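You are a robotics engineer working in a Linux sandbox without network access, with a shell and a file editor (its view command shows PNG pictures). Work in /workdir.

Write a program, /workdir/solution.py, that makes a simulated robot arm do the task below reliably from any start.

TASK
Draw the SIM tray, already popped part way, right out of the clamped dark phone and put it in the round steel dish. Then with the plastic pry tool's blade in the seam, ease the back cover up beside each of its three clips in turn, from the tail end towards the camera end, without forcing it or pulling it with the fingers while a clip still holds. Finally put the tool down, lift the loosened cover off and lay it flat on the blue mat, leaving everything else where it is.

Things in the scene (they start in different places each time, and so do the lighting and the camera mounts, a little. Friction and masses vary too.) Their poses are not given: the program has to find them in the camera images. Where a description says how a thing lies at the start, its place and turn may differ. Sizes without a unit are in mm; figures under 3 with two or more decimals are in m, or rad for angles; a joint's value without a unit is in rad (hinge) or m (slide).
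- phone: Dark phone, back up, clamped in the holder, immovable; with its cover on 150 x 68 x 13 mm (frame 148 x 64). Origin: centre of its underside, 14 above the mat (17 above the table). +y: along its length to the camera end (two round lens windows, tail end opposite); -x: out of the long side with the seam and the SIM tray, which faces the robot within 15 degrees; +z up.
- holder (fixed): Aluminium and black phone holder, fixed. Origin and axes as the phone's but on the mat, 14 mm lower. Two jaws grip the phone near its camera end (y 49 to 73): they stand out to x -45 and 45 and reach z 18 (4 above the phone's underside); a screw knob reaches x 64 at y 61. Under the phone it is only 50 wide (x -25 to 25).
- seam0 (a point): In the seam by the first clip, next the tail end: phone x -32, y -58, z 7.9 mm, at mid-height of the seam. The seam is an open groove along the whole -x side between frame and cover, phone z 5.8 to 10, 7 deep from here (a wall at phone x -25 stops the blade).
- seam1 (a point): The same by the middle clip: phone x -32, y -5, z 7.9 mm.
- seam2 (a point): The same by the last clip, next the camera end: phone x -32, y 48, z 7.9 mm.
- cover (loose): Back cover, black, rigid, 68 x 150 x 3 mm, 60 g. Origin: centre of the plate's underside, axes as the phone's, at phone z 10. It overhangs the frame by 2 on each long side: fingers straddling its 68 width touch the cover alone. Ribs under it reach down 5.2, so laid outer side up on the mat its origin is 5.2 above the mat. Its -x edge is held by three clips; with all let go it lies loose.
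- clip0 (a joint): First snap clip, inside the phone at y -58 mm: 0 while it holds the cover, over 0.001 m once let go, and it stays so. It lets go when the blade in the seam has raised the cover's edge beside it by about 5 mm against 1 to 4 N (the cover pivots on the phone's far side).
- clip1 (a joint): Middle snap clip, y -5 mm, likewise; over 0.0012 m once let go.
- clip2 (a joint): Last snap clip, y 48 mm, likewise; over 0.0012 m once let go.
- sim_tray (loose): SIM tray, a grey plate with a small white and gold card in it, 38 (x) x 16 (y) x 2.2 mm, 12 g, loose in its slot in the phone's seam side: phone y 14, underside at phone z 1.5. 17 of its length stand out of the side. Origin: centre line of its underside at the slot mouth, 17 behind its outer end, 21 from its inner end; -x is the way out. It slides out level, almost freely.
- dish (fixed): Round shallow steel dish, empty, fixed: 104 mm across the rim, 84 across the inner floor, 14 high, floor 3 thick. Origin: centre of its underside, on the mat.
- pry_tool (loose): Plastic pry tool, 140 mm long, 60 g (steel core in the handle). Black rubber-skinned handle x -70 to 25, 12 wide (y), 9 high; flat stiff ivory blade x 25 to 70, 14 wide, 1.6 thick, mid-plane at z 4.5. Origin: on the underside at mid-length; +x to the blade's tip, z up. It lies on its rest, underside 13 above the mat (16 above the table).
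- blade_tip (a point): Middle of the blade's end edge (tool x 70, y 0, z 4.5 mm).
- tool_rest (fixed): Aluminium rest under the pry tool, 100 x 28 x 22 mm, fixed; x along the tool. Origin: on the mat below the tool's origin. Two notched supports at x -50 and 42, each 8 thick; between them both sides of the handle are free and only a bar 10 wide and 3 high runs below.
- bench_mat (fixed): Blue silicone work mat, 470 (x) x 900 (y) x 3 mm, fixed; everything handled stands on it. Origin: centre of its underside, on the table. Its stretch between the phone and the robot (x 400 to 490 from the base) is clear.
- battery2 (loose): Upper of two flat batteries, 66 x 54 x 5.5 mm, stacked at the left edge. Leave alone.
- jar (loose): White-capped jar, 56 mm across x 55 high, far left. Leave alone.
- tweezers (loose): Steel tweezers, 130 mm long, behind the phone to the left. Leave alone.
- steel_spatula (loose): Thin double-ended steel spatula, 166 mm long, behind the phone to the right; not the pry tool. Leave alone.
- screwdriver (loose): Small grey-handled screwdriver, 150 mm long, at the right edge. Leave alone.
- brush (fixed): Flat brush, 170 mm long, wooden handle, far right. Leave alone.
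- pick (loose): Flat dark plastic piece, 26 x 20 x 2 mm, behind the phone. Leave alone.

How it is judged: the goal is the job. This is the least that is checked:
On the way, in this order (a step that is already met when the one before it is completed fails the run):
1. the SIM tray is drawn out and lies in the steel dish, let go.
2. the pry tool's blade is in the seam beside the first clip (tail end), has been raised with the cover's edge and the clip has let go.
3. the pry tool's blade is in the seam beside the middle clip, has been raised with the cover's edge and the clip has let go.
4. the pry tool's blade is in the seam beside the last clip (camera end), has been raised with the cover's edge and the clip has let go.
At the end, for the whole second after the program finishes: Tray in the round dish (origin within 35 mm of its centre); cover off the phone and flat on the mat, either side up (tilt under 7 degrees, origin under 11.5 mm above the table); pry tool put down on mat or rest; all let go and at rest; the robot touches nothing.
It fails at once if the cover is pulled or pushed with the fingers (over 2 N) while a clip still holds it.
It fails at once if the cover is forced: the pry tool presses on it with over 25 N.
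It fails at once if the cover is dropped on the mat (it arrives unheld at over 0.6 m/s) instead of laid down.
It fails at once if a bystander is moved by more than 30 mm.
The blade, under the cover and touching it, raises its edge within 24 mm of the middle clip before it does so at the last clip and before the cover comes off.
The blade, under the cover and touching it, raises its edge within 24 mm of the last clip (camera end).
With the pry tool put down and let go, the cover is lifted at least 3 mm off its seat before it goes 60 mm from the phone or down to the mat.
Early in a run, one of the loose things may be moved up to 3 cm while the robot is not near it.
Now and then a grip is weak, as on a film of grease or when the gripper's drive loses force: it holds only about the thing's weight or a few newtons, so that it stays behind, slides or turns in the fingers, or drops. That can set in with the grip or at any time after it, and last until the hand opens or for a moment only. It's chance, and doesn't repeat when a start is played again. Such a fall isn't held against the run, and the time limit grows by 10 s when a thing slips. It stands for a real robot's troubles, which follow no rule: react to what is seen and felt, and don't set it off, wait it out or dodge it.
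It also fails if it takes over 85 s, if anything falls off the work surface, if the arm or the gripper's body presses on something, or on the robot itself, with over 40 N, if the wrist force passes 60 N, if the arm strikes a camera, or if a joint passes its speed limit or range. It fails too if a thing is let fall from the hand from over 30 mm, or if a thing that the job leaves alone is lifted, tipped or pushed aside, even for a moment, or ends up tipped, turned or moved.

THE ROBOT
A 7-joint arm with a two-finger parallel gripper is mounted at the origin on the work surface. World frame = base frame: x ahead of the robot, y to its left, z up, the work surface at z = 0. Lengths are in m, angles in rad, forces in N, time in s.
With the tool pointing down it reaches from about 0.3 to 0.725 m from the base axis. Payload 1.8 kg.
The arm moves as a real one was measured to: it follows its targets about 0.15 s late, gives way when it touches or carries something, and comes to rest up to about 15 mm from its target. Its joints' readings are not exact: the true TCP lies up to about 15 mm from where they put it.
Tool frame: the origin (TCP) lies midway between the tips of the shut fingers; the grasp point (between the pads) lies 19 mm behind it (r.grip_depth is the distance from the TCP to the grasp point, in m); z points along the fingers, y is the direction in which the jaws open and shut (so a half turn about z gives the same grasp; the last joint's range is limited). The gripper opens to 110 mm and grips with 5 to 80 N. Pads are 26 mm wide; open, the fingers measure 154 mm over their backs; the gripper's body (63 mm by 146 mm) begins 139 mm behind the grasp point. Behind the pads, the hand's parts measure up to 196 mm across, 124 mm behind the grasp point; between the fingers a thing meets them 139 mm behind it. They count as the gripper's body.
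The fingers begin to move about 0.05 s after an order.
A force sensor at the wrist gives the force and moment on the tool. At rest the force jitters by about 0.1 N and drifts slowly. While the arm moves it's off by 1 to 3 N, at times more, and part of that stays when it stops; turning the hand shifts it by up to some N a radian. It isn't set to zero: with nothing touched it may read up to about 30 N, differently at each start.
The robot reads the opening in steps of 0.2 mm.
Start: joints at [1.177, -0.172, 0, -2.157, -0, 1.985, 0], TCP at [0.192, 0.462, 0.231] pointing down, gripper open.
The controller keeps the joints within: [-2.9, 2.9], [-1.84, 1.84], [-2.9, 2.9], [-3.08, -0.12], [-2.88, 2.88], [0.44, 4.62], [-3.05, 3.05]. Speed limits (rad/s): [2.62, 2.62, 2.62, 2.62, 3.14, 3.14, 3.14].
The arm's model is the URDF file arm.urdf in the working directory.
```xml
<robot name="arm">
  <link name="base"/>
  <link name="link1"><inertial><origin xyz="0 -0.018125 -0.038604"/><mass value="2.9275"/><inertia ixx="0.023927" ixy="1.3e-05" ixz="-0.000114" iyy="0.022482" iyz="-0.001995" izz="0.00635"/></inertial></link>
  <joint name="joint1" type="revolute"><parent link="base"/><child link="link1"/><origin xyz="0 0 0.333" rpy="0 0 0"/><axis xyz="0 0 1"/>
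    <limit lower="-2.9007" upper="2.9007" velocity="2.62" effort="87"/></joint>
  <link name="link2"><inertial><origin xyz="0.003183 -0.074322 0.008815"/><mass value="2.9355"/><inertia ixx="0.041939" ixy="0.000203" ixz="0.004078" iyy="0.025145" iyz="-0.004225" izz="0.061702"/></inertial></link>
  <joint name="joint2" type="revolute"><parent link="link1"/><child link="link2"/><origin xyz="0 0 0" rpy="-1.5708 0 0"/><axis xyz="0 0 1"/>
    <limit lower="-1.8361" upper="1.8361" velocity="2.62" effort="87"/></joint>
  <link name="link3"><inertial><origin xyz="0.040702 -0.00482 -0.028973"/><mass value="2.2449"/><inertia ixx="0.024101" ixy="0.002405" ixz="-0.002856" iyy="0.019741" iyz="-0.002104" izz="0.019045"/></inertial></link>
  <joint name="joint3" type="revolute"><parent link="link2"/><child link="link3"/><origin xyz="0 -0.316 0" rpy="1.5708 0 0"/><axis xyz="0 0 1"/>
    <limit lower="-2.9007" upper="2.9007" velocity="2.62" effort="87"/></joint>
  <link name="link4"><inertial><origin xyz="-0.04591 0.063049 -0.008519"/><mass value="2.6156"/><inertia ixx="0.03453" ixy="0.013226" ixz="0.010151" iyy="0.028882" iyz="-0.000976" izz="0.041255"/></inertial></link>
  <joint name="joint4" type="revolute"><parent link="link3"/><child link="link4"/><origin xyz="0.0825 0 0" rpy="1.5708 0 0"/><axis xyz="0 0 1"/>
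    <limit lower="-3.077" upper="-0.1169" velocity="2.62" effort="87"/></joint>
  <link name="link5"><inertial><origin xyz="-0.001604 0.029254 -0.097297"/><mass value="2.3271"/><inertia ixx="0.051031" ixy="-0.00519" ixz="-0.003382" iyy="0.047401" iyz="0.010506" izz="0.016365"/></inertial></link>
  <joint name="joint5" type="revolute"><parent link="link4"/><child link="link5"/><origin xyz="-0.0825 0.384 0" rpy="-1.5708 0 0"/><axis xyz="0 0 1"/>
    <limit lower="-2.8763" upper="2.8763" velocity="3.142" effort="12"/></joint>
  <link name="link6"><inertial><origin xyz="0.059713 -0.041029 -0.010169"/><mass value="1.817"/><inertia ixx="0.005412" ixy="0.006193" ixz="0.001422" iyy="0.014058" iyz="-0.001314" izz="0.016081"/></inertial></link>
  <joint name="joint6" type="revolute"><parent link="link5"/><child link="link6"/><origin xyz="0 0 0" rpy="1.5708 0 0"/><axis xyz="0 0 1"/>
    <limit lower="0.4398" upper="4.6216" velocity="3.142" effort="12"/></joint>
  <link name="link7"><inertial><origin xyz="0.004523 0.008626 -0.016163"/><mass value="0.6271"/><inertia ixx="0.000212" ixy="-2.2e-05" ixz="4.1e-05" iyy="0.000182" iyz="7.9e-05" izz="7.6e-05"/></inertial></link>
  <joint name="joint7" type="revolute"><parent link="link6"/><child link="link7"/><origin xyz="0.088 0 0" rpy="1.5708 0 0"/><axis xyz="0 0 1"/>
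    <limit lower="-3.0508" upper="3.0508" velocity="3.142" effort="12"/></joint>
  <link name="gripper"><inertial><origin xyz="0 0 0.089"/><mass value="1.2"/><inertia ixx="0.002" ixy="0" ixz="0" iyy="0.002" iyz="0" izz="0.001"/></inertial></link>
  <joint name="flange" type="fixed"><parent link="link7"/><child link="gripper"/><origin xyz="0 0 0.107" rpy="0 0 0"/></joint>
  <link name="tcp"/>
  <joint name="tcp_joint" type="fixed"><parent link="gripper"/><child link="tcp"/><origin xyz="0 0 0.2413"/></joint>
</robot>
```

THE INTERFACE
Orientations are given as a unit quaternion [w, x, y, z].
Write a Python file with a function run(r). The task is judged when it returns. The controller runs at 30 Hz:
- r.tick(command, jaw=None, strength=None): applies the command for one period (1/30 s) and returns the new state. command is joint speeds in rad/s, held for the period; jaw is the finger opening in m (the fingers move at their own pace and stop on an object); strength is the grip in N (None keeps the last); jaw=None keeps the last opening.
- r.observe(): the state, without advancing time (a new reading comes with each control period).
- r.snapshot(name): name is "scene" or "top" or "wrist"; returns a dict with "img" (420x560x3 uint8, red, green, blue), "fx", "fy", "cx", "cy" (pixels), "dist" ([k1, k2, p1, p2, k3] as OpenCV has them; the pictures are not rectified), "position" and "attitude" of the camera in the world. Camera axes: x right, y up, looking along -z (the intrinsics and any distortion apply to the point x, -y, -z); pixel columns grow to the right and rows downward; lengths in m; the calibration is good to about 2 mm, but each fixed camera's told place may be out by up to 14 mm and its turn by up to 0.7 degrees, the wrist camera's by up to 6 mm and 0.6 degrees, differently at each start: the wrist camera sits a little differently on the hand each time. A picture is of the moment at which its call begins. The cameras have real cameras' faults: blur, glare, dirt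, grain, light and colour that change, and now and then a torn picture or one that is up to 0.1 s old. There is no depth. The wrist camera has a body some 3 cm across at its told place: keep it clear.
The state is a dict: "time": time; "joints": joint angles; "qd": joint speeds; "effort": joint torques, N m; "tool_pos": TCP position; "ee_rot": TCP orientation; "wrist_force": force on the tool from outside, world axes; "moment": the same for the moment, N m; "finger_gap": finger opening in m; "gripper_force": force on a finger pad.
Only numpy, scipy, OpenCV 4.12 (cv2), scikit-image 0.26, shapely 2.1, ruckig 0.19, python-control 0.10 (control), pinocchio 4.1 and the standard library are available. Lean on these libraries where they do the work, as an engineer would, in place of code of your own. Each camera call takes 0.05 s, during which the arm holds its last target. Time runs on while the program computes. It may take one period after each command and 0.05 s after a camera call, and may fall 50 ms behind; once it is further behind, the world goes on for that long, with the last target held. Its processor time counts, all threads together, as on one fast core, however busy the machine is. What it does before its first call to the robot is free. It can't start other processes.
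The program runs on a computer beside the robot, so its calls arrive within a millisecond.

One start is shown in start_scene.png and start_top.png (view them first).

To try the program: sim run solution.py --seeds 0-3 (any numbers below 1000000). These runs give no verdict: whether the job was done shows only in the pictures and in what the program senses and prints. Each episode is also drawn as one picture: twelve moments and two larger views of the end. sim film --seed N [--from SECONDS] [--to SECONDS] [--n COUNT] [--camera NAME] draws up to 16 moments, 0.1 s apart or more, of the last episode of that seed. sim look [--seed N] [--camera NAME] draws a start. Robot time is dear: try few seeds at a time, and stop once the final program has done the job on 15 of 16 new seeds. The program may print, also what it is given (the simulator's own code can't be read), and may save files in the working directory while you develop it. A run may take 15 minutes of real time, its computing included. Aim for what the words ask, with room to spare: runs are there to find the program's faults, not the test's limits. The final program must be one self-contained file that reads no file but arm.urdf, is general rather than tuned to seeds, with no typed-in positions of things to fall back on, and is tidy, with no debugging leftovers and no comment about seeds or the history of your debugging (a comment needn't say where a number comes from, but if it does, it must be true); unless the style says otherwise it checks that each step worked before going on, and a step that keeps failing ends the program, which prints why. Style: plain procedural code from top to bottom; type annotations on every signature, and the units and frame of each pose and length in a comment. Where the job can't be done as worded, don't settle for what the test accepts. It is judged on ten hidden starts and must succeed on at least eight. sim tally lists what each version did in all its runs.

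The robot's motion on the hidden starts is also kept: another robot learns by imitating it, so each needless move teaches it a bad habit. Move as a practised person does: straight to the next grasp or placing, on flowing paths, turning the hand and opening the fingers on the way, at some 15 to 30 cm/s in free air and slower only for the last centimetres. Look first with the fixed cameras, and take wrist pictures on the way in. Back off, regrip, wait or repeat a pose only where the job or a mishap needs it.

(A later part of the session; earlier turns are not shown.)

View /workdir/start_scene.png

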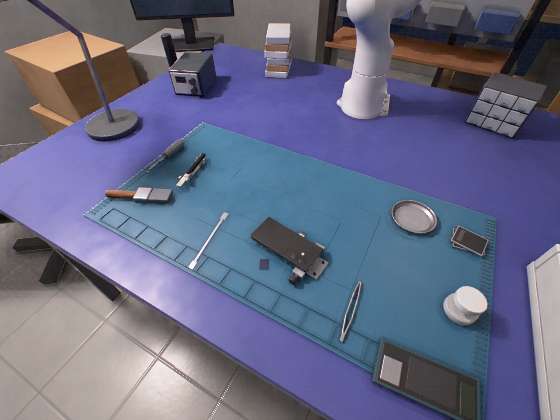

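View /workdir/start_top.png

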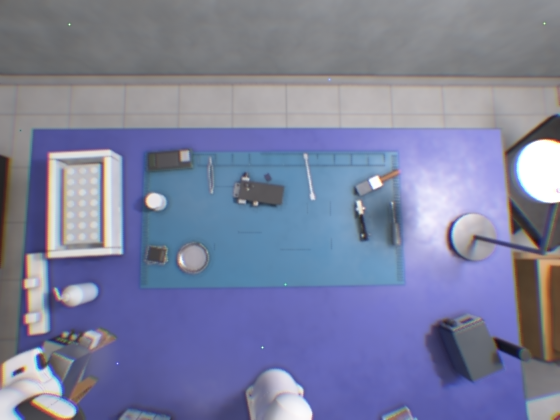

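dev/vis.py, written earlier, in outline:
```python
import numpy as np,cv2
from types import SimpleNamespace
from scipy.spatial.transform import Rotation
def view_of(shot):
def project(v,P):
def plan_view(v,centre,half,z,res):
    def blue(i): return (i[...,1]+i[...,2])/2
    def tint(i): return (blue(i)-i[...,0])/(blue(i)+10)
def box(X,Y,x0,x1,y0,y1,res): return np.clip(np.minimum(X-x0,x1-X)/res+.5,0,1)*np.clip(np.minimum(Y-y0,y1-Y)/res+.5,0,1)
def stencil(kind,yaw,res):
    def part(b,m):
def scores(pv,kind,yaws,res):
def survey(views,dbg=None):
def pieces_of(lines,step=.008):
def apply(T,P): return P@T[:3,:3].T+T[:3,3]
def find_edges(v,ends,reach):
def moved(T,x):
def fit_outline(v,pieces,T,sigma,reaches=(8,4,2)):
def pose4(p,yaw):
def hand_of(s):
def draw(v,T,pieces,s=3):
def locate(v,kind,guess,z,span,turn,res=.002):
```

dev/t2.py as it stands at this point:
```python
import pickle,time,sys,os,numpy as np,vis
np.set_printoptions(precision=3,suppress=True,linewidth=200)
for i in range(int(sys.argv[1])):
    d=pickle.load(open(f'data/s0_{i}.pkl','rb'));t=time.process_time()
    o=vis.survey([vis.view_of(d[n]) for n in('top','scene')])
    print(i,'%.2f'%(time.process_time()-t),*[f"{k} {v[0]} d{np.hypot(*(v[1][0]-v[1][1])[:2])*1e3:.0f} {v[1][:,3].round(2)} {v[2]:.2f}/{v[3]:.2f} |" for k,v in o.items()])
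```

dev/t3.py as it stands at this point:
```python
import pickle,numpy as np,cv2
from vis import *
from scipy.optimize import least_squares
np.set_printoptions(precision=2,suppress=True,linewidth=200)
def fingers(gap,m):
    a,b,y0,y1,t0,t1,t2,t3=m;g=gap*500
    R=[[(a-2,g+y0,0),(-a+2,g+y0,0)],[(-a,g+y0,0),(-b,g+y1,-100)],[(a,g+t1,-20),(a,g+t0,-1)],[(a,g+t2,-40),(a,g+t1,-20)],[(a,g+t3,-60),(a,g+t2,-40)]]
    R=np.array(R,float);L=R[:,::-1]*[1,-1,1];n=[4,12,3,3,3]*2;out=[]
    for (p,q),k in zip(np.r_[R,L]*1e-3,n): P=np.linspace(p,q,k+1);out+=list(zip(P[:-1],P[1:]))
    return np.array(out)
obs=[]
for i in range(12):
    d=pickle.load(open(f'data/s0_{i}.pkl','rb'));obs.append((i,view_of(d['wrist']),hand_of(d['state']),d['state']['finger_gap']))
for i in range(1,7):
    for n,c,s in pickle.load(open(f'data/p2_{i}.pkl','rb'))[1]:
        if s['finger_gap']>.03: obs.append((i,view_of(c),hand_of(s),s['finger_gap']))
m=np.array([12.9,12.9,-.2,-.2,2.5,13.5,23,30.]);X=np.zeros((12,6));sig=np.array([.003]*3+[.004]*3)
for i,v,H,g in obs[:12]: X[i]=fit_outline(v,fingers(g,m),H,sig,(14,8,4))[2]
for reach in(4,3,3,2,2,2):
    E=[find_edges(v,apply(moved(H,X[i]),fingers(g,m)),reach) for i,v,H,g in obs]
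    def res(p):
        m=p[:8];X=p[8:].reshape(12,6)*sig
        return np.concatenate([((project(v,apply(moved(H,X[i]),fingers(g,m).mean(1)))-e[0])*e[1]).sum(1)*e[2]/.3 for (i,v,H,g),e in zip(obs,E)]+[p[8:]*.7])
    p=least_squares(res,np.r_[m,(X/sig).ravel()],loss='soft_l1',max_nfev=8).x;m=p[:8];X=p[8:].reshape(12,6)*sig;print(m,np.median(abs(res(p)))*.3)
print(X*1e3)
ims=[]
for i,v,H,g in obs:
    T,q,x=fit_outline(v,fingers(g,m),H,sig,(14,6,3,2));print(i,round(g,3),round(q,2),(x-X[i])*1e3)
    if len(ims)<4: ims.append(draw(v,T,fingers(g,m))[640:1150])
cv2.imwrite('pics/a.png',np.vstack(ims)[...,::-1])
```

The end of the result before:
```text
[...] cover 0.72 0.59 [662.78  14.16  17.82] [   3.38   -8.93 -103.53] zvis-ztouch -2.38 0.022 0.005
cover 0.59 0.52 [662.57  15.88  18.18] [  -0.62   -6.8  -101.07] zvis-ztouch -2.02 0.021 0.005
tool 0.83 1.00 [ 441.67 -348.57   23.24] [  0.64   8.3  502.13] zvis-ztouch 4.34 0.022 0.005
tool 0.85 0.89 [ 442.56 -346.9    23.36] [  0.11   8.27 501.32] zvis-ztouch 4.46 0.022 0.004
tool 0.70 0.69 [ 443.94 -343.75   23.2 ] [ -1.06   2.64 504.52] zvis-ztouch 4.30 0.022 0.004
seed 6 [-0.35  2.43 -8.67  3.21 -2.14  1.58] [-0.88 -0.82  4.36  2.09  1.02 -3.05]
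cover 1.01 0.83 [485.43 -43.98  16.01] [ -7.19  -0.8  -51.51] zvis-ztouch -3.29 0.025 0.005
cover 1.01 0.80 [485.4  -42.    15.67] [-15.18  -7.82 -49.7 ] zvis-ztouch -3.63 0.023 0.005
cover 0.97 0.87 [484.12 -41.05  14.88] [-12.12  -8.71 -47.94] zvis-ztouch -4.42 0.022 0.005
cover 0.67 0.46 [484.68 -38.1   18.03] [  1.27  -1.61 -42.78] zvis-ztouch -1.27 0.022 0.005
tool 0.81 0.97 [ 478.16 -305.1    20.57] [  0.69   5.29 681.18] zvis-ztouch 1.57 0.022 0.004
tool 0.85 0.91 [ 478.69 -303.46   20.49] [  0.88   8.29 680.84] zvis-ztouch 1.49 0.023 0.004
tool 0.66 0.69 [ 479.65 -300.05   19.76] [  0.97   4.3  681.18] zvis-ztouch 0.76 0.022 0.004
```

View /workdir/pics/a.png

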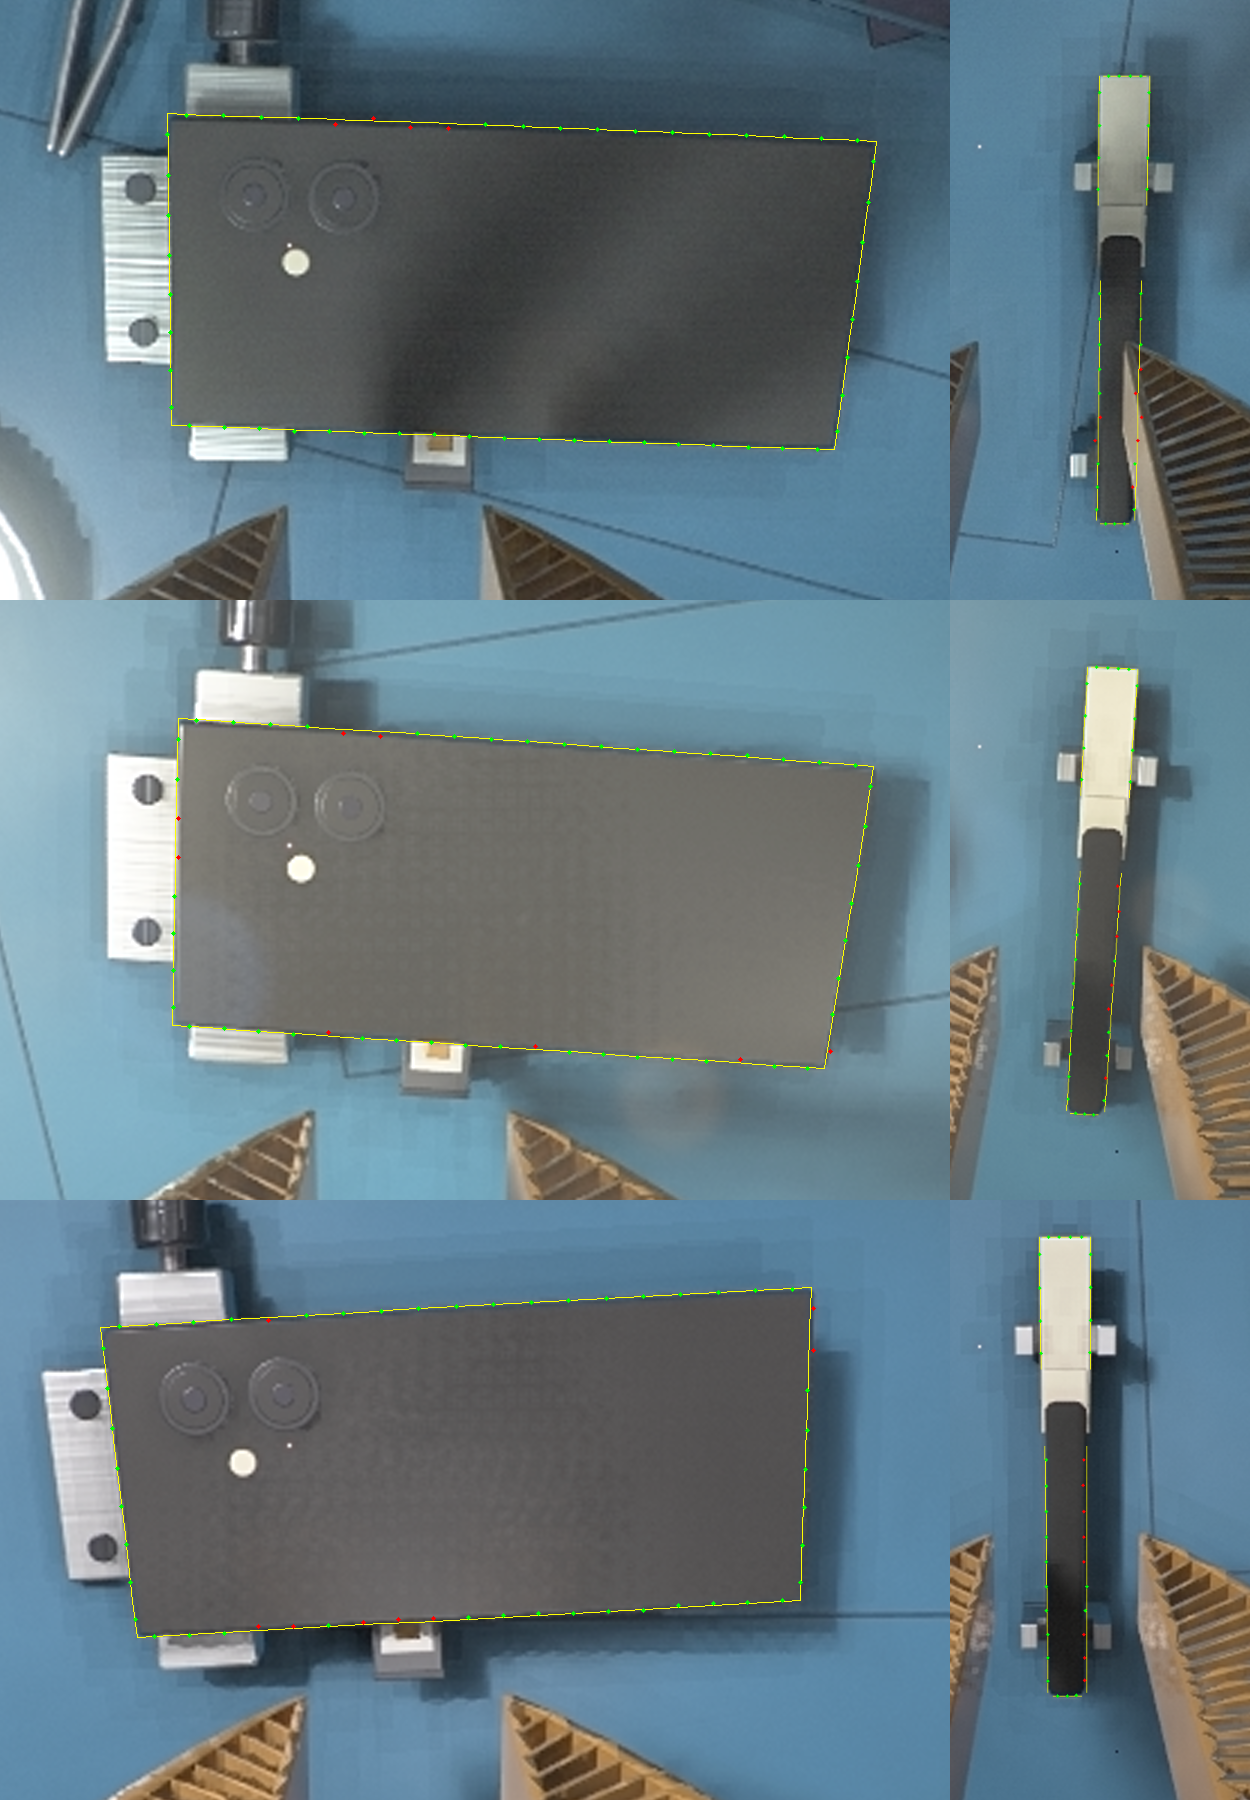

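```bash
cd /workdir; cat > dev/t5.py <<'E'
import pickle,numpy as np,cv2,time,pinocchio as pin,copy,sys
from vis import *
from scipy.optimize import least_squares
np.set_printoptions(precision=2,suppress=True,linewidth=200)
M=pin.buildModelFromUrdf('arm.urdf');D=M.createData();F=M.getFrameId('tcp')
def fk(q): pin.framesForwardKinematics(M,D,q);return D.oMf[F].homogeneous.copy()
m=[12.7,12.85,-.28,-.18,1.25,12.8,22,29.45]
def fingers(gap):
    a,b,y0,y1,t0,t1,t2,t3=m;g=gap*500
    R=[[(a-2,g+y0,0),(-a+2,g+y0,0)],[(-a,g+y0,0),(-b,g+y1,-100)],[(a,g+t1,-20),(a,g+t0,-1)],[(a,g+t2,-40),(a,g+t1,-20)],[(a,g+t3,-60),(a,g+t2,-40)]]
    R=np.array(R,float);L=R[:,::-1]*[1,-1,1];n=[4,12,3,3,3]*2;out=[]
    for (p,q),k in zip(np.r_[R,L]*1e-3,n): P=np.linspace(p,q,k+1);out+=list(zip(P[:-1],P[1:]))
    return np.array(out)
sig=np.array([.003]*3+[.004]*3);S=[]
for sd in range(1,7):
    log,pics,o=pickle.load(open(f'data/p2_{sd}.pkl','rb'));ob=[];P={};touch=[]
    n,c,s=pics[1];x=fit_outline(view_of(c),fingers(s['finger_gap']),hand_of(s),sig,(14,6,3,2))[2]
    for k,(n,c,s) in enumerate(pics[:8]):
        v=view_of(c);H=hand_of(s);Cam=np.eye(4);Cam[:3,:3]=v.rot;Cam[:3,3]=v.pos;mount=np.linalg.inv(H)@Cam
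        if s['finger_gap']>.03:
            f=fingers(s['finger_gap']);ob.append(('f',s,v,f.mean(1),find_edges(v,apply(moved(H,x),f),2)))
        if k==0: continue
        C=H@np.linalg.inv(moved(H,x));v.pos=apply(C,v.pos);v.rot=C[:3,:3]@v.rot
        g=P[n] if n in P else locate(v,n,o[n][0],.03 if n=='cover' else .022,.05,.14)[0]
        pc=COVER if n=='cover' else TOOL
        T,q,dx=fit_outline(v,pc,pose4(np.r_[g[:2],.019],g[2]),[.004,.004,.004,.02,.02,.05],(8,4,2,2))
        P[n]=np.r_[T[:2,3],np.arctan2(T[1,0],T[0,0])]
        if q>.45: ob.append((n,s,v,pc.mean(1),find_edges(v,apply(T,pc),2)))
        if k in(4,7): touch.append(s['joints'])
    S.append((ob,P,touch,x))
def res(p,per):
    out=[];g=p[:14]
    for i,(ob,P,touch,x0) in enumerate(S):
        a=p[14+i*19:33+i*19];dq=g[:7]*.01+a[12:]*per;Cm=np.linalg.inv(moved(np.eye(4),a[:6]*sig+np.r_[g[7:10]*.003,0,0,0]))@mount
        for n,s,v,mid,(pts,nn,w) in ob:
            H=fk(s['joints']+dq);C=H@Cm;v.pos=C[:3,3];v.rot=C[:3,:3]
            if n=='f': W=apply(H,mid+g[7:10]*.003*0+[0,0,g[10]*.003])
            elif n=='cover': u=P[n]+a[6:9]*.01;W=apply(pose4([u[0],u[1],.017],u[2]),mid*[1+g[11]*.005*150/68,1+g[11]*.005,1])
            else: u=P[n]+a[9:12]*.01;W=apply(pose4([u[0],u[1],.016],u[2]),mid*[1+g[12]*.005,1,1])
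            out.append(((project(v,W)-pts)*nn).sum(1)*w/.5)
        for q in touch:
            H=fk(q+dq);out.append([(min(apply(H,np.array([[.0125,0,0],[-.0125,0,0]]))[:,2])-.003-g[13]*.002)/.00015])
        out.append(np.r_[a[:6],a[12:]])
    return np.concatenate(out+[g*np.r_[[.3]*7,100,100,100,1,1,1,1]])
for per in(1e-5,.003):
    r=least_squares(res,np.zeros(14+19*6),args=(per,),loss='soft_l1',max_nfev=15);p=r.x
    print('cost',r.cost,'dq mrad',p[:7]*10,'fingz',p[10]*3,'cov',p[11]*.75,'tool',p[12]*.7,'touch',p[13]*2)
    print('sd',np.sqrt(np.diag(np.linalg.inv(r.jac.T@r.jac)))[:7]*10)
    for i in range(6): a=p[14+i*19:33+i*19];print(a[:6]*sig*1e3,a[12:]*per*1e3)
E
time OMP_NUM_THREADS=1 python dev/t5.py
```

```text
cost 1064.9444265324469 dq mrad [ 9.19  6.22 -1.23 -0.11 25.38 -5.04 -9.07] fingz -3.4837852983420543 cov -0.4060159519393309 tool 2.878263231101866 touch -0.7834781066371873
sd [35.22  0.91  1.75  1.3   0.52  0.82  1.36]
[-2.76 -3.82  0.05  2.17 -1.25 -3.29] [-0.  0. -0. -0. -0. -0. -0.]
[-4.41  1.57  1.75 -4.91  2.32  2.18] [-0. -0.  0.  0.  0.  0.  0.]
[-0.14  0.15 -0.94  4.26 -1.13 -0.46] [ 0. -0.  0. -0. -0.  0. -0.]
[ 1.11  0.36  5.27 -1.32  0.31 -7.33] [-0. -0. -0.  0.  0. -0.  0.]
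[ 4.17  1.79  3.73 -2.07  1.61  2.64] [-0.  0. -0. -0.  0. -0. -0.]
[-0.45  2.3  -4.06  2.69 -3.29 -2.83] [ 0. -0. -0.  0.  0. -0.  0.]
cost 1042.5915124132096 dq mrad [ 9.74  4.12 -1.59 -1.61 25.   -4.7  -8.46] fingz -3.1347023278689394 cov -0.4134105701229157 tool 2.929783363318836 touch -0.5199394584730588
sd [35.45  2.04  2.36  1.99  1.4   1.56  1.97]
[-2.78 -3.82  0.    1.99 -1.06 -3.59] [-0.5   0.69 -0.54 -0.38 -0.28  0.76 -0.03]
[-4.43  1.57  1.6  -4.82  2.14  2.31] [-0.02  0.59  0.34  0.1   0.59 -0.02 -0.02]
[-0.11  0.15 -1.05  3.83 -0.39 -1.26] [ 0.35  0.17  0.78 -0.65 -0.16  0.89 -0.72]
[ 1.09  0.36  5.16 -1.19  0.12 -7.24] [-0.03  0.45  0.03  0.16 -0.07 -0.96  0.28]
[ 4.15  1.8   3.73 -2.18  1.91  2.49] [-0.55  0.42 -0.43 -0.71  0.34  0.45 -0.6 ]
[-0.15  2.4  -5.58  2.87 -2.19 -1.02] [ 1.56 -2.03 -0.32  1.36  1.57 -1.48  0.44]

real	0m13.917s
user	0m13.654s
sys	0m0.166s
```

```bash
cd /workdir; cat > dev/core.py <<'E'
"""Take a clamped phone apart: SIM tray into the dish, pry three clips, lay the cover on the mat.

Units are m, rad, N and s unless a comment says mm. The world frame is the robot's base frame.
A "pose" is [x, y, z, yaw] in the world frame, level. For the hand it is the TCP with the fingers
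pointing down, and yaw is the heading of the hand's x axis (the wrist camera's side).
A "frame" is a 4x4 transform into the world frame unless a comment names another one.
"""
from types import SimpleNamespace
from typing import Any, Callable, NoReturn

import cv2
import numpy as np
import pinocchio as pin
from scipy.spatial.transform import Rotation
from shapely import Polygon

cv2.setNumThreads(1)

Array = np.ndarray
Record = SimpleNamespace

# ---------------------------------------------------------------- the arm

MODEL = pin.buildModelFromUrdf("arm.urdf")
DATA = MODEL.createData()
FLANGE = MODEL.getFrameId("gripper")
TCP = MODEL.getFrameId("tcp")
TICK = 1 / 30  # s
MOVING_JOINTS = [0, 1, 3, 4, 5, 6]  # joint 3 stays at zero

# Identified on this arm from its joint torques, wrist pictures and touches on the mat.
READING_ERROR = np.array([9.0, 6.2, -1.2, -0.1, 25.4, -5.0, -9.0]) * 1e-3  # rad, true less read
DEAD_TIME = 0.063  # s
JOINT_SPRING = np.diag([40.0, 30, 50, 25, 35, 25, 10])  # N m/rad
JOINT_DAMPER = np.diag([4.4, 6.2, 5.2, 5.3, 3, 2, 1.05])  # N m s/rad
FLANGE_SPRING = np.diag([750.0] * 3 + [15.0] * 3)  # N/m, N m/rad
FLANGE_DAMPER = np.diag([37.0] * 3 + [2.0] * 3)  # N s/m, N m s/rad
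ROTOR_INERTIA = np.array([0.15, 0.2, 0.15, 0.12, 0.05, 0.05, 0.05])  # kg m^2
FRICTION = np.array([1.0, 1.58, 0.86, 0.76, 0.8, 0.84, 0.38])  # N m
GRAVITY_BIAS = np.array([0.05, -0.93, 0.2, 0.71, 0, 0, 0])  # N m

CRUISE = 0.28  # m/s in free air
TURN_RATE = 1.4  # rad/s about the vertical
RAMP = 0.6  # s to reach the cruising speed

#SCENE#

def give_up(reason: str) -> NoReturn:
    """End the program with the reason."""
    raise RuntimeError(reason)


# ---------------------------------------------------------------- geometry

def frame_of(pose: Array) -> Array:
    """Frame of a level thing at a pose."""
    c, s = np.cos(pose[3]), np.sin(pose[3])
    return np.array([[c, -s, 0, pose[0]], [s, c, 0, pose[1]], [0, 0, 1, pose[2]], [0, 0, 0, 1]])


def pose_of(frame: Array) -> Array:
    """Pose of a frame, its tilt left out."""
    return np.r_[frame[:3, 3], np.arctan2(frame[1, 0], frame[0, 0])]


def carried(frame: Array, points: Array) -> Array:
    """Points (..., 3) given in a frame, in that frame's parent."""
    return points @ frame[:3, :3].T + frame[:3, 3]


def nudged(frame: Array, step: Array) -> Array:
    """A frame shifted by step[:3] (m) and turned by step[3:] (rad) in its own axes."""
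    change = np.eye(4)
    change[:3, :3] = pin.exp3(np.array(step[3:], float))
    change[:3, 3] = step[:3]
    return frame @ change


def beside(pose: Array, x: float = 0, y: float = 0, z: float = 0, turn: float = 0) -> Array:
    """The pose at x, y, z (m, z up) and turn (rad) in the level frame of another pose."""
    return np.r_[carried(frame_of(pose), np.array([x, y, z])), pose[3] + turn]


def seen_from(origin: Array, pose: Array) -> Array:
    """A pose as x, y, z (m, z up) and turn (rad) in the level frame of the pose origin."""
    return pose_of(np.linalg.inv(frame_of(origin)) @ frame_of(pose))


def at_height(pose: Array, z: float) -> Array:
    """The same pose at height z (m above the table)."""
    return np.array([pose[0], pose[1], z, pose[3]])


def hand_frame(joints: Array) -> Array:
    """True frame of the TCP for joint readings (rad)."""
    pin.forwardKinematics(MODEL, DATA, joints + READING_ERROR)
    return pin.updateFramePlacement(MODEL, DATA, TCP).homogeneous


def joints_for(pose: Array, near: Array) -> Array:
    """Joint readings (rad) that put the hand at a pose, starting from the readings near."""
    wanted = frame_of(pose) @ np.diag([1.0, -1, -1, 1])
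    joints = near.copy()
    for _ in range(3):
        frame = hand_frame(joints)
        error = np.r_[(wanted - frame)[:3, 3], pin.log3(wanted[:3, :3] @ frame[:3, :3].T)]
        jacobian = pin.computeFrameJacobian(
            MODEL, DATA, joints + READING_ERROR, TCP, pin.LOCAL_WORLD_ALIGNED)
        joints[MOVING_JOINTS] += np.linalg.solve(jacobian[:, MOVING_JOINTS], error)
    return joints


# ---------------------------------------------------------------- motion
# The planned path is a sum of overlapping smooth strokes, so corners are rounded and a
# correction from a picture blends into the move that is under way.

def take_over(r: Any) -> Record:
    """The program's record of the arm, which stands still."""
    state = r.observe()
    joints = state["joints"].copy()
    return Record(
        r=r, state=state, goal=pose_of(hand_frame(joints)), strokes=[], planned_joints=joints,
        target=joints.copy(), integral=np.zeros(7), in_contact=False, jaw=None, strength=None,
        forces=[state["wrist_force"]], camera_mount=np.eye(4))


def now(arm: Record) -> float:
    """Time of the last reading, s."""
    return arm.state["time"]


def hand(arm: Record) -> Array:
    """Present pose of the hand."""
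    return pose_of(hand_frame(arm.state["joints"]))


def force(arm: Record, ticks: int = 3) -> Array:
    """Wrist force (N, world axes, not zeroed), averaged over the last ticks."""
    return np.mean(arm.forces[-ticks:], axis=0)


def ramp_distance(t: float, ramp: float) -> float:
    """Distance after t (s) at a speed that rises smoothly from 0 to 1 within ramp (s)."""
    u = min(max(t / ramp, 0.0), 1.0)
    return ramp * (u ** 3 - u ** 4 / 2) + max(t - ramp, 0.0)


def planned(arm: Record, time: float) -> Array:
    """Planned pose of the hand at a time (s)."""
    pose = arm.goal.copy()
    for start, duration, ramp, step in arm.strokes:
        span = duration - ramp
        done = ramp_distance(time - start, ramp) - ramp_distance(time - start - span, ramp)
        pose -= step * (1 - done / span)
    return pose


def stroke(arm: Record, goal: Array, duration: float | None = None, delay: float = 0,
           ramp: float = RAMP) -> float:
    """Add a stroke that takes the path's end to the pose goal. Returns the time it ends, s."""
    step = goal - arm.goal
    if duration is None:
        duration = ramp + max(np.linalg.norm(step[:3]) / CRUISE, abs(step[3]) / TURN_RATE)
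    start = now(arm) + DEAD_TIME + delay
    arm.strokes = [s for s in arm.strokes if s[0] + s[1] > now(arm)]
    arm.strokes.append((start, duration, min(ramp, duration / 2), step))
    arm.goal = goal.copy()
    return start + duration


def halt(arm: Record, within: float = 0.1) -> None:
    """Drop the rest of the path and come to rest within a time (s)."""
    time = now(arm) + DEAD_TIME
    pose = planned(arm, time)
    step = (planned(arm, time + TICK) - pose) / TICK * within
    arm.goal = pose + step / 2
    arm.strokes = [(time - within, 2 * within, within, step)]


def tick(arm: Record) -> None:
    """Follow the path for one period, leading the soft arm by the torques it will need."""
    state = arm.state = arm.r.observe()
    arm.planned_joints = joints_for(planned(arm, now(arm)), arm.planned_joints)
    before, ahead, after = (joints_for(planned(arm, now(arm) + DEAD_TIME + k * TICK),
                                       arm.planned_joints) for k in range(3))
    speed = (after - before) / (2 * TICK)
    acceleration = (after - 2 * ahead + before) / TICK ** 2
    error = arm.planned_joints - state["joints"]

    jacobian = pin.computeFrameJacobian(MODEL, DATA, ahead, FLANGE, pin.LOCAL_WORLD_ALIGNED)
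    spring = JOINT_SPRING + jacobian.T @ FLANGE_SPRING @ jacobian
    damper = JOINT_DAMPER + jacobian.T @ FLANGE_DAMPER @ jacobian
    if not arm.in_contact:
        arm.integral += 2 * TICK * spring @ np.clip(error, -0.002, 0.002)
        arm.integral = np.clip(arm.integral, -FRICTION / 2, FRICTION / 2)
    torque = pin.rnea(MODEL, DATA, ahead, speed, acceleration).copy()
    torque += GRAVITY_BIAS - pin.computeGeneralizedGravity(MODEL, DATA, ahead)
    torque += ROTOR_INERTIA * acceleration + damper @ speed + arm.integral
    torque += 0.93 * FRICTION * np.clip((speed + 3.5 * error) / 0.005, -1, 1)

    target = ahead + np.linalg.solve(spring, torque) + 0.4 * error
    command = np.clip((target - arm.target) / TICK, -2.2, 2.2)
    arm.target = arm.target + command * TICK
    arm.state = arm.r.tick(command, jaw=arm.jaw, strength=arm.strength)
    arm.forces = arm.forces[-30:] + [arm.state["wrist_force"]]


def follow(arm: Record, until: float, stop: Callable[[], bool] | None = None) -> bool:
    """Follow the path up to a time (s). Returns True as soon as stop says so."""
    while now(arm) < until - TICK / 2:
        tick(arm)
        if stop is not None and stop():
            return True
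    return False


def travel(arm: Record, goal: Array, clearance: float) -> float:
    """Plan an arc to the pose goal that crosses at the height clearance (m above the table) or
    higher. Returns the time it ends, s."""
    top = max(clearance, goal[2])
    rise = max(top - arm.goal[2], 0.0)
    lead = 0.0
    if rise > 0:
        lead = 0.55 * (stroke(arm, at_height(arm.goal, top)) - now(arm)) * min(rise / 0.02, 1)
    end = stroke(arm, at_height(goal, top), delay=lead)
    if top > goal[2]:
        end = stroke(arm, goal, delay=max(end - now(arm) - 0.45, lead))
    return end


def close_on(arm: Record, width: float, strength: float) -> bool:
    """Shut the fingers with a strength (N). True if they stop at the expected width (m)."""
    arm.jaw, arm.strength, arm.in_contact = 0.0, strength, True
    gaps = []
    deadline = now(arm) + 1.2
    while now(arm) < deadline and (len(gaps) < 6 or gaps[-3] - gaps[-1] > 0.0003):
        tick(arm)
        gaps.append(arm.state["finger_gap"])
    return holds(arm, width)


def holds(arm: Record, width: float) -> bool:
    """Whether the fingers are as far apart as a thing of this width (m) keeps them."""
    return abs(arm.state["finger_gap"] - width) < 0.0025


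def let_go(arm: Record, opening: float) -> None:
    """Open the fingers to an opening (m) and give them the time to come free."""
    arm.jaw, arm.in_contact = opening, False
    follow(arm, now(arm) + 0.6, lambda: arm.state["finger_gap"] > opening - 0.003)


# ---------------------------------------------------------------- pictures

def view_of(shot: dict[str, Any]) -> Record:
    """A snapshot with its camera's frame (x right, y down, z ahead) as told."""
    frame = np.eye(4)
    attitude = Rotation.from_quat(shot["attitude"], scalar_first=True)
    frame[:3, :3] = attitude.as_matrix() @ np.diag([1.0, -1, -1])
    frame[:3, 3] = shot["position"]
    return Record(img=shot["img"], frame=frame, dist=shot["dist"],
                  focal=np.array([shot["fx"], shot["fy"]]),
                  centre=np.array([shot["cx"], shot["cy"]]))


def wrist_view(arm: Record) -> Record:
    """A wrist picture with the calibrated camera frame and the hand's frame and opening (m)."""
    state = arm.r.observe()
    view = view_of(arm.r.snapshot("wrist"))
    view.hand, view.gap = hand_frame(state["joints"]), state["finger_gap"]
    view.frame = view.hand @ arm.camera_mount
    return view


def project(view: Record, points: Array) -> Array:
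    """Pixel column and row of world points (..., 3)."""
    local = (points - view.frame[:3, 3]) @ view.frame[:3, :3]
    x, y = local[..., 0] / local[..., 2], local[..., 1] / local[..., 2]
    k1, k2, p1, p2, k3 = view.dist
    r2 = np.minimum(x * x + y * y, 1.5)
    radial = 1 + r2 * (k1 + r2 * (k2 + r2 * k3))
    bent = [x * radial + 2 * p1 * x * y + p2 * (r2 + 2 * x * x),
            y * radial + 2 * p2 * x * y + p1 * (r2 + 2 * y * y)]
    return np.stack(bent, axis=-1) * view.focal + view.centre


def pieces_of(lines: list[Any], length: float = 8) -> Array:
    """Lines between points in mm, cut into pieces (n, 2, 3) in m of about a length (mm).
    The camera must see the thing on the left of each line."""
    pieces = []
    for start, end in np.array(lines, float):
        points = np.linspace(start, end, max(1, round(np.linalg.norm(end - start) / length)) + 1)
        pieces += zip(points[:-1], points[1:])
    return np.array(pieces) * 1e-3


def find_edges(view: Record, pieces: Array, reach: float) -> tuple[Array, Array, Array]:
    """For outline pieces (n, 2, 3) in the world: the edge pixel within reach (pixels) of each,
    the inward normal and a weight. Edges from the blue background to a warmer colour win."""
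    ends = project(view, pieces)
    along = ends[:, 1] - ends[:, 0]
    normal = np.c_[along[:, 1], -along[:, 0]] / np.linalg.norm(along, axis=1)[:, None]
    offsets = np.arange(-reach - 2, reach + 2.1, 0.5)
    grid = (ends[:, 0, None, None] + along[:, None, None] * np.linspace(0.06, 0.94, 9)[:, None]
            + normal[:, None, None] * offsets[:, None, None]).astype(np.float32)
    visible = ((grid > 1) & (grid < np.array(view.img.shape[1::-1]) - 2)).all(axis=(1, 2, 3))
    grid = grid.reshape(-1, 9, 2)
    profile = cv2.remap(view.img, grid[..., 0], grid[..., 1], cv2.INTER_LINEAR).mean(axis=1)
    profile = profile.reshape(len(ends), -1, 3)

    warmth = (profile[..., 0] - profile[..., 2]) / (profile[..., 0] + profile[..., 2] + 20)
    outer, inner = warmth[:, :-8], warmth[:, 8:]
    likely = 0.2 + np.clip((inner - outer) / 0.12, 0, 1) * np.clip(0.3 - outer / 0.12, 0, 1)
    slope = np.linalg.norm(
        profile[:, 5:-3] + profile[:, 6:-2] - profile[:, 3:-5] - profile[:, 2:-6], axis=2) / 2
    offsets = offsets[4:-4]
    score = np.sqrt(slope) * likely * np.exp(-0.3 * (offsets / reach) ** 2)
    score = score[:, 1:-1] * (slope[:, 1:-1] >= np.maximum(slope[:, 2:], slope[:, :-2]))
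    rows, best = np.arange(len(ends)), score.argmax(axis=1) + 1
    left, peak, right = (slope[rows, best + k] for k in (-1, 0, 1))
    shift = offsets[best] + 0.25 * np.clip(
        (right - left) / np.maximum(2 * peak - left - right, 1e-6), -1, 1)
    weight = visible * (score.max(axis=1) > 0) * np.clip((peak - 5) / 15, 0, 1)
    return project(view, pieces.mean(axis=1)) + normal * shift[:, None], normal, weight


def fit_outline(view: Record, outline: Array, frame: Array, slack: list[float],
                reaches: tuple[int, ...] = (8, 4, 2)) -> tuple[Array, float]:
    """Fit an outline (pieces in the thing's frame) to a picture, starting from a frame that is
    trusted to within slack (x, y, z in m, three turns in rad, the thing's axes).
    Returns the fitted frame and the share of the outline that lies on an edge."""
    step = np.zeros(6)
    prior = np.array(slack) ** -2.0
    middles = outline.mean(axis=1)
    for reach in reaches:
        pixels, normal, trust = find_edges(view, carried(nudged(frame, step), outline), reach)
        miss, *shifted = (
            ((project(view, carried(nudged(frame, step + d), middles)) - pixels) * normal).sum(1)
            for d in np.vstack([np.zeros(6), 1e-5 * np.eye(6)]))
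        jacobian = (np.array(shifted) - miss).T / 1e-5
        change = np.zeros(6)
        for scale in np.geomspace(reach / 2, 0.4, 6):
            weight = trust / (1 + ((miss + jacobian @ change) / scale) ** 2) ** 2 / 0.4 ** 2
            change = -np.linalg.solve(jacobian.T @ (jacobian * weight[:, None]) + np.diag(prior),
                                      jacobian.T @ (weight * miss) + prior * step)
        step = step + change
    return nudged(frame, step), float(np.mean((trust > 0.2) & (abs(miss + jacobian @ change) < 0.8)))


def finger_outline(gap: float) -> Array:
    """Outline of both fingers, at an opening (m), as the wrist camera sees it; hand frame."""
    y = gap * 500  # mm
    right = pieces_of([  # mm
        [(10.7, y - 0.28, -3.3), (-10.7, y - 0.28, -3.3)],
        [(-12.7, y - 0.28, -3.3), (-12.85, y - 0.18, -103.3)],
        [(12.7, y + 12.8, -23.3), (12.7, y + 1.25, -4.3)],
        [(12.7, y + 22.0, -43.3), (12.7, y + 12.8, -23.3)],
        [(12.7, y + 29.45, -63.3), (12.7, y + 22.0, -43.3)]], 7)
    return np.r_[right, right[:, ::-1] * [1, -1, 1]]


def calibrate_wrist_camera(arm: Record) -> None:
    """Find the wrist camera's frame in the hand's from where it sees the open fingers."""
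    for _ in range(4):
        state = arm.r.observe()
        view = view_of(arm.r.snapshot("wrist"))
        told = hand_frame(state["joints"] - READING_ERROR)
        outline = finger_outline(state["finger_gap"])
        fits = [fit_outline(view, outline, nudged(told, np.array([x, y, 0, 0, 0, 0])),
                            [0.004] * 3 + [0.003] * 3, (6, 3, 2))
                for x in (-0.005, 0, 0.005) for y in (-0.003, 0.003)]
        frame, quality = max(fits, key=lambda fit: fit[1])
        if quality > 0.6:
            arm.camera_mount = np.linalg.inv(frame) @ view.frame
            return
    give_up("the wrist camera does not show the fingers clearly")
E
cat > dev/t6.py <<'E'
import pickle,time,numpy as np
exec(open('dev/core.py').read())
np.set_printoptions(precision=2,suppress=True,linewidth=200)
def cal(c,s):
    view=view_of(c);told = hand_frame(s["joints"] - READING_ERROR);outline = finger_outline(s["finger_gap"])
    fits = [fit_outline(view, outline, nudged(told, np.array([x, y, 0, 0, 0, 0])),[0.004] * 3 + [0.003] * 3, (6, 3, 2)) for x in (-0.005, 0, 0.005) for y in (-0.003, 0.003)]
    f,q=max(fits,key=lambda f:f[1]);D=np.linalg.inv(told)@f
    return D[:3,3]*1e3,pin.log3(D[:3,:3])*1e3,np.array([f[1] for f in fits])
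for i in range(12):
    d=pickle.load(open(f'data/s0_{i}.pkl','rb'));t=time.process_time();print(i,*cal(d['wrist'],d['state']),round(time.process_time()-t,3))
    if 1<=i<=6:
        for n,c,s in pickle.load(open(f'data/p2_{i}.pkl','rb'))[1][:3]: print('   ',*cal(c,s))
E
python dev/t6.py
```

```text
0 [-3.31  1.45 -0.88] [ 3.92 -1.98 -1.24] [0.56 0.92 0.44 0.92 0.31 0.17] 0.076
1 [-2.1  -3.15 -2.31] [-1.54  3.21  0.57] [0.81 0.21 0.81 0.15 0.13 0.27] 0.019
    [-2.13 -3.18 -2.16] [-1.45  3.23  0.28] [0.81 0.23 0.81 0.15 0.13 0.29]
    [-2.85 -3.8   0.15] [ 2.05 -0.68 -3.  ] [0.98 0.17 0.98 0.21 0.15 0.33]
    [-2.94 -3.83  1.3 ] [ 2.19  0.43 -2.04] [0.96 0.38 0.96 0.46 0.52 0.35]
2 [-4.37  1.53  2.15] [-2.89  3.76  3.39] [0.96 0.98 0.94 0.98 0.25 0.54] 0.019
    [-4.37  1.52  2.13] [-2.96  3.81  3.32] [0.98 0.98 0.92 0.98 0.27 0.6 ]
    [-4.37  1.38  0.85] [-3.    2.11  0.64] [0.85 0.9  0.5  0.96 0.25 0.15]
    [-4.21  1.56  0.92] [-4.18  1.04  1.59] [0.35 0.9  0.4  0.9  0.54 0.4 ]
3 [-0.16 -0.    0.17] [ 4.52  0.59 -4.95] [0.5  0.54 0.88 0.88 0.31 0.35] 0.021
    [-0.16 -0.01  0.2 ] [ 4.51  0.71 -4.94] [0.52 0.54 0.88 0.87 0.31 0.35]
    [ 0.07  0.23 -1.1 ] [ 3.1   2.16 -0.18] [0.44 0.54 0.9  0.9  0.9  0.33]
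    [-0.14  0.19 -0.18] [ 3.6   1.07 -0.34] [0.54 0.48 0.9  0.9  0.6  0.94]
4 [0.71 0.3  6.12] [ 1.88  0.1  -3.26] [0.42 0.4  0.88 0.96 0.54 0.92] 0.021
    [0.71 0.3  6.12] [ 1.9   0.07 -3.2 ] [0.38 0.38 0.9  0.96 0.52 0.9 ]
    [1.77 0.19 4.73] [ 0.58  1.25 -0.9 ] [0.38 0.38 0.56 0.77 0.48 0.81]
    [0.73 0.78 7.35] [-0.18  0.53 -1.54] [0.38 0.42 0.4  0.9  0.46 0.87]
5 [4.28 1.63 3.5 ] [-4.57  0.95  1.45] [0.29 0.23 0.29 0.48 0.98 0.87] 0.021
    [4.25 1.65 3.56] [-4.87  0.61  1.47] [0.38 0.21 0.33 0.46 0.96 0.88]
    [3.86 1.46 5.42] [0.21 1.83 0.19] [0.35 0.13 0.94 0.54 0.94 0.94]
    [3.61 1.66 6.17] [-0.86  1.07 -1.86] [0.15 0.38 0.33 0.69 0.42 0.96]
6 [-0.8   2.04 -3.26] [ 3.59 -1.22 -0.26] [0.5  0.96 0.19 0.96 0.27 0.96] 0.021
    [-0.81  2.02 -3.15] [ 3.81 -1.32 -0.26] [0.48 0.98 0.19 0.98 0.31 0.98]
    [ 0.22  2.81 -8.25] [ 1.98 -0.88  2.51] [0.56 0.88 0.21 0.94 0.33 0.48]
    [-1.07  1.94 -1.43] [ 3.02 -0.09 -2.41] [0.46 0.75 0.46 0.88 0.4  0.63]
7 [-1.06 -0.87 -0.27] [-0.95 -2.17 -1.46] [0.6  0.6  0.92 0.9  0.31 0.31] 0.019
8 [-0.34 -1.39 -8.59] [-4.19 -0.97  3.84] [0.73 0.52 0.77 0.62 0.65 0.25] 0.02
9 [ 0.29  2.89 -0.85] [-3.71  0.09  1.88] [0.62 0.42 0.77 0.79 0.15 0.81] 0.021
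10 [-3.5  -3.63  3.33] [ 4.1  -0.09 -0.09] [0.83 0.21 0.79 0.13 0.15 0.25] 0.02
11 [-5.28  2.67  3.25] [-6.4  -0.65  4.17] [0.67 0.96 0.46 0.85 0.52 0.13] 0.02
```

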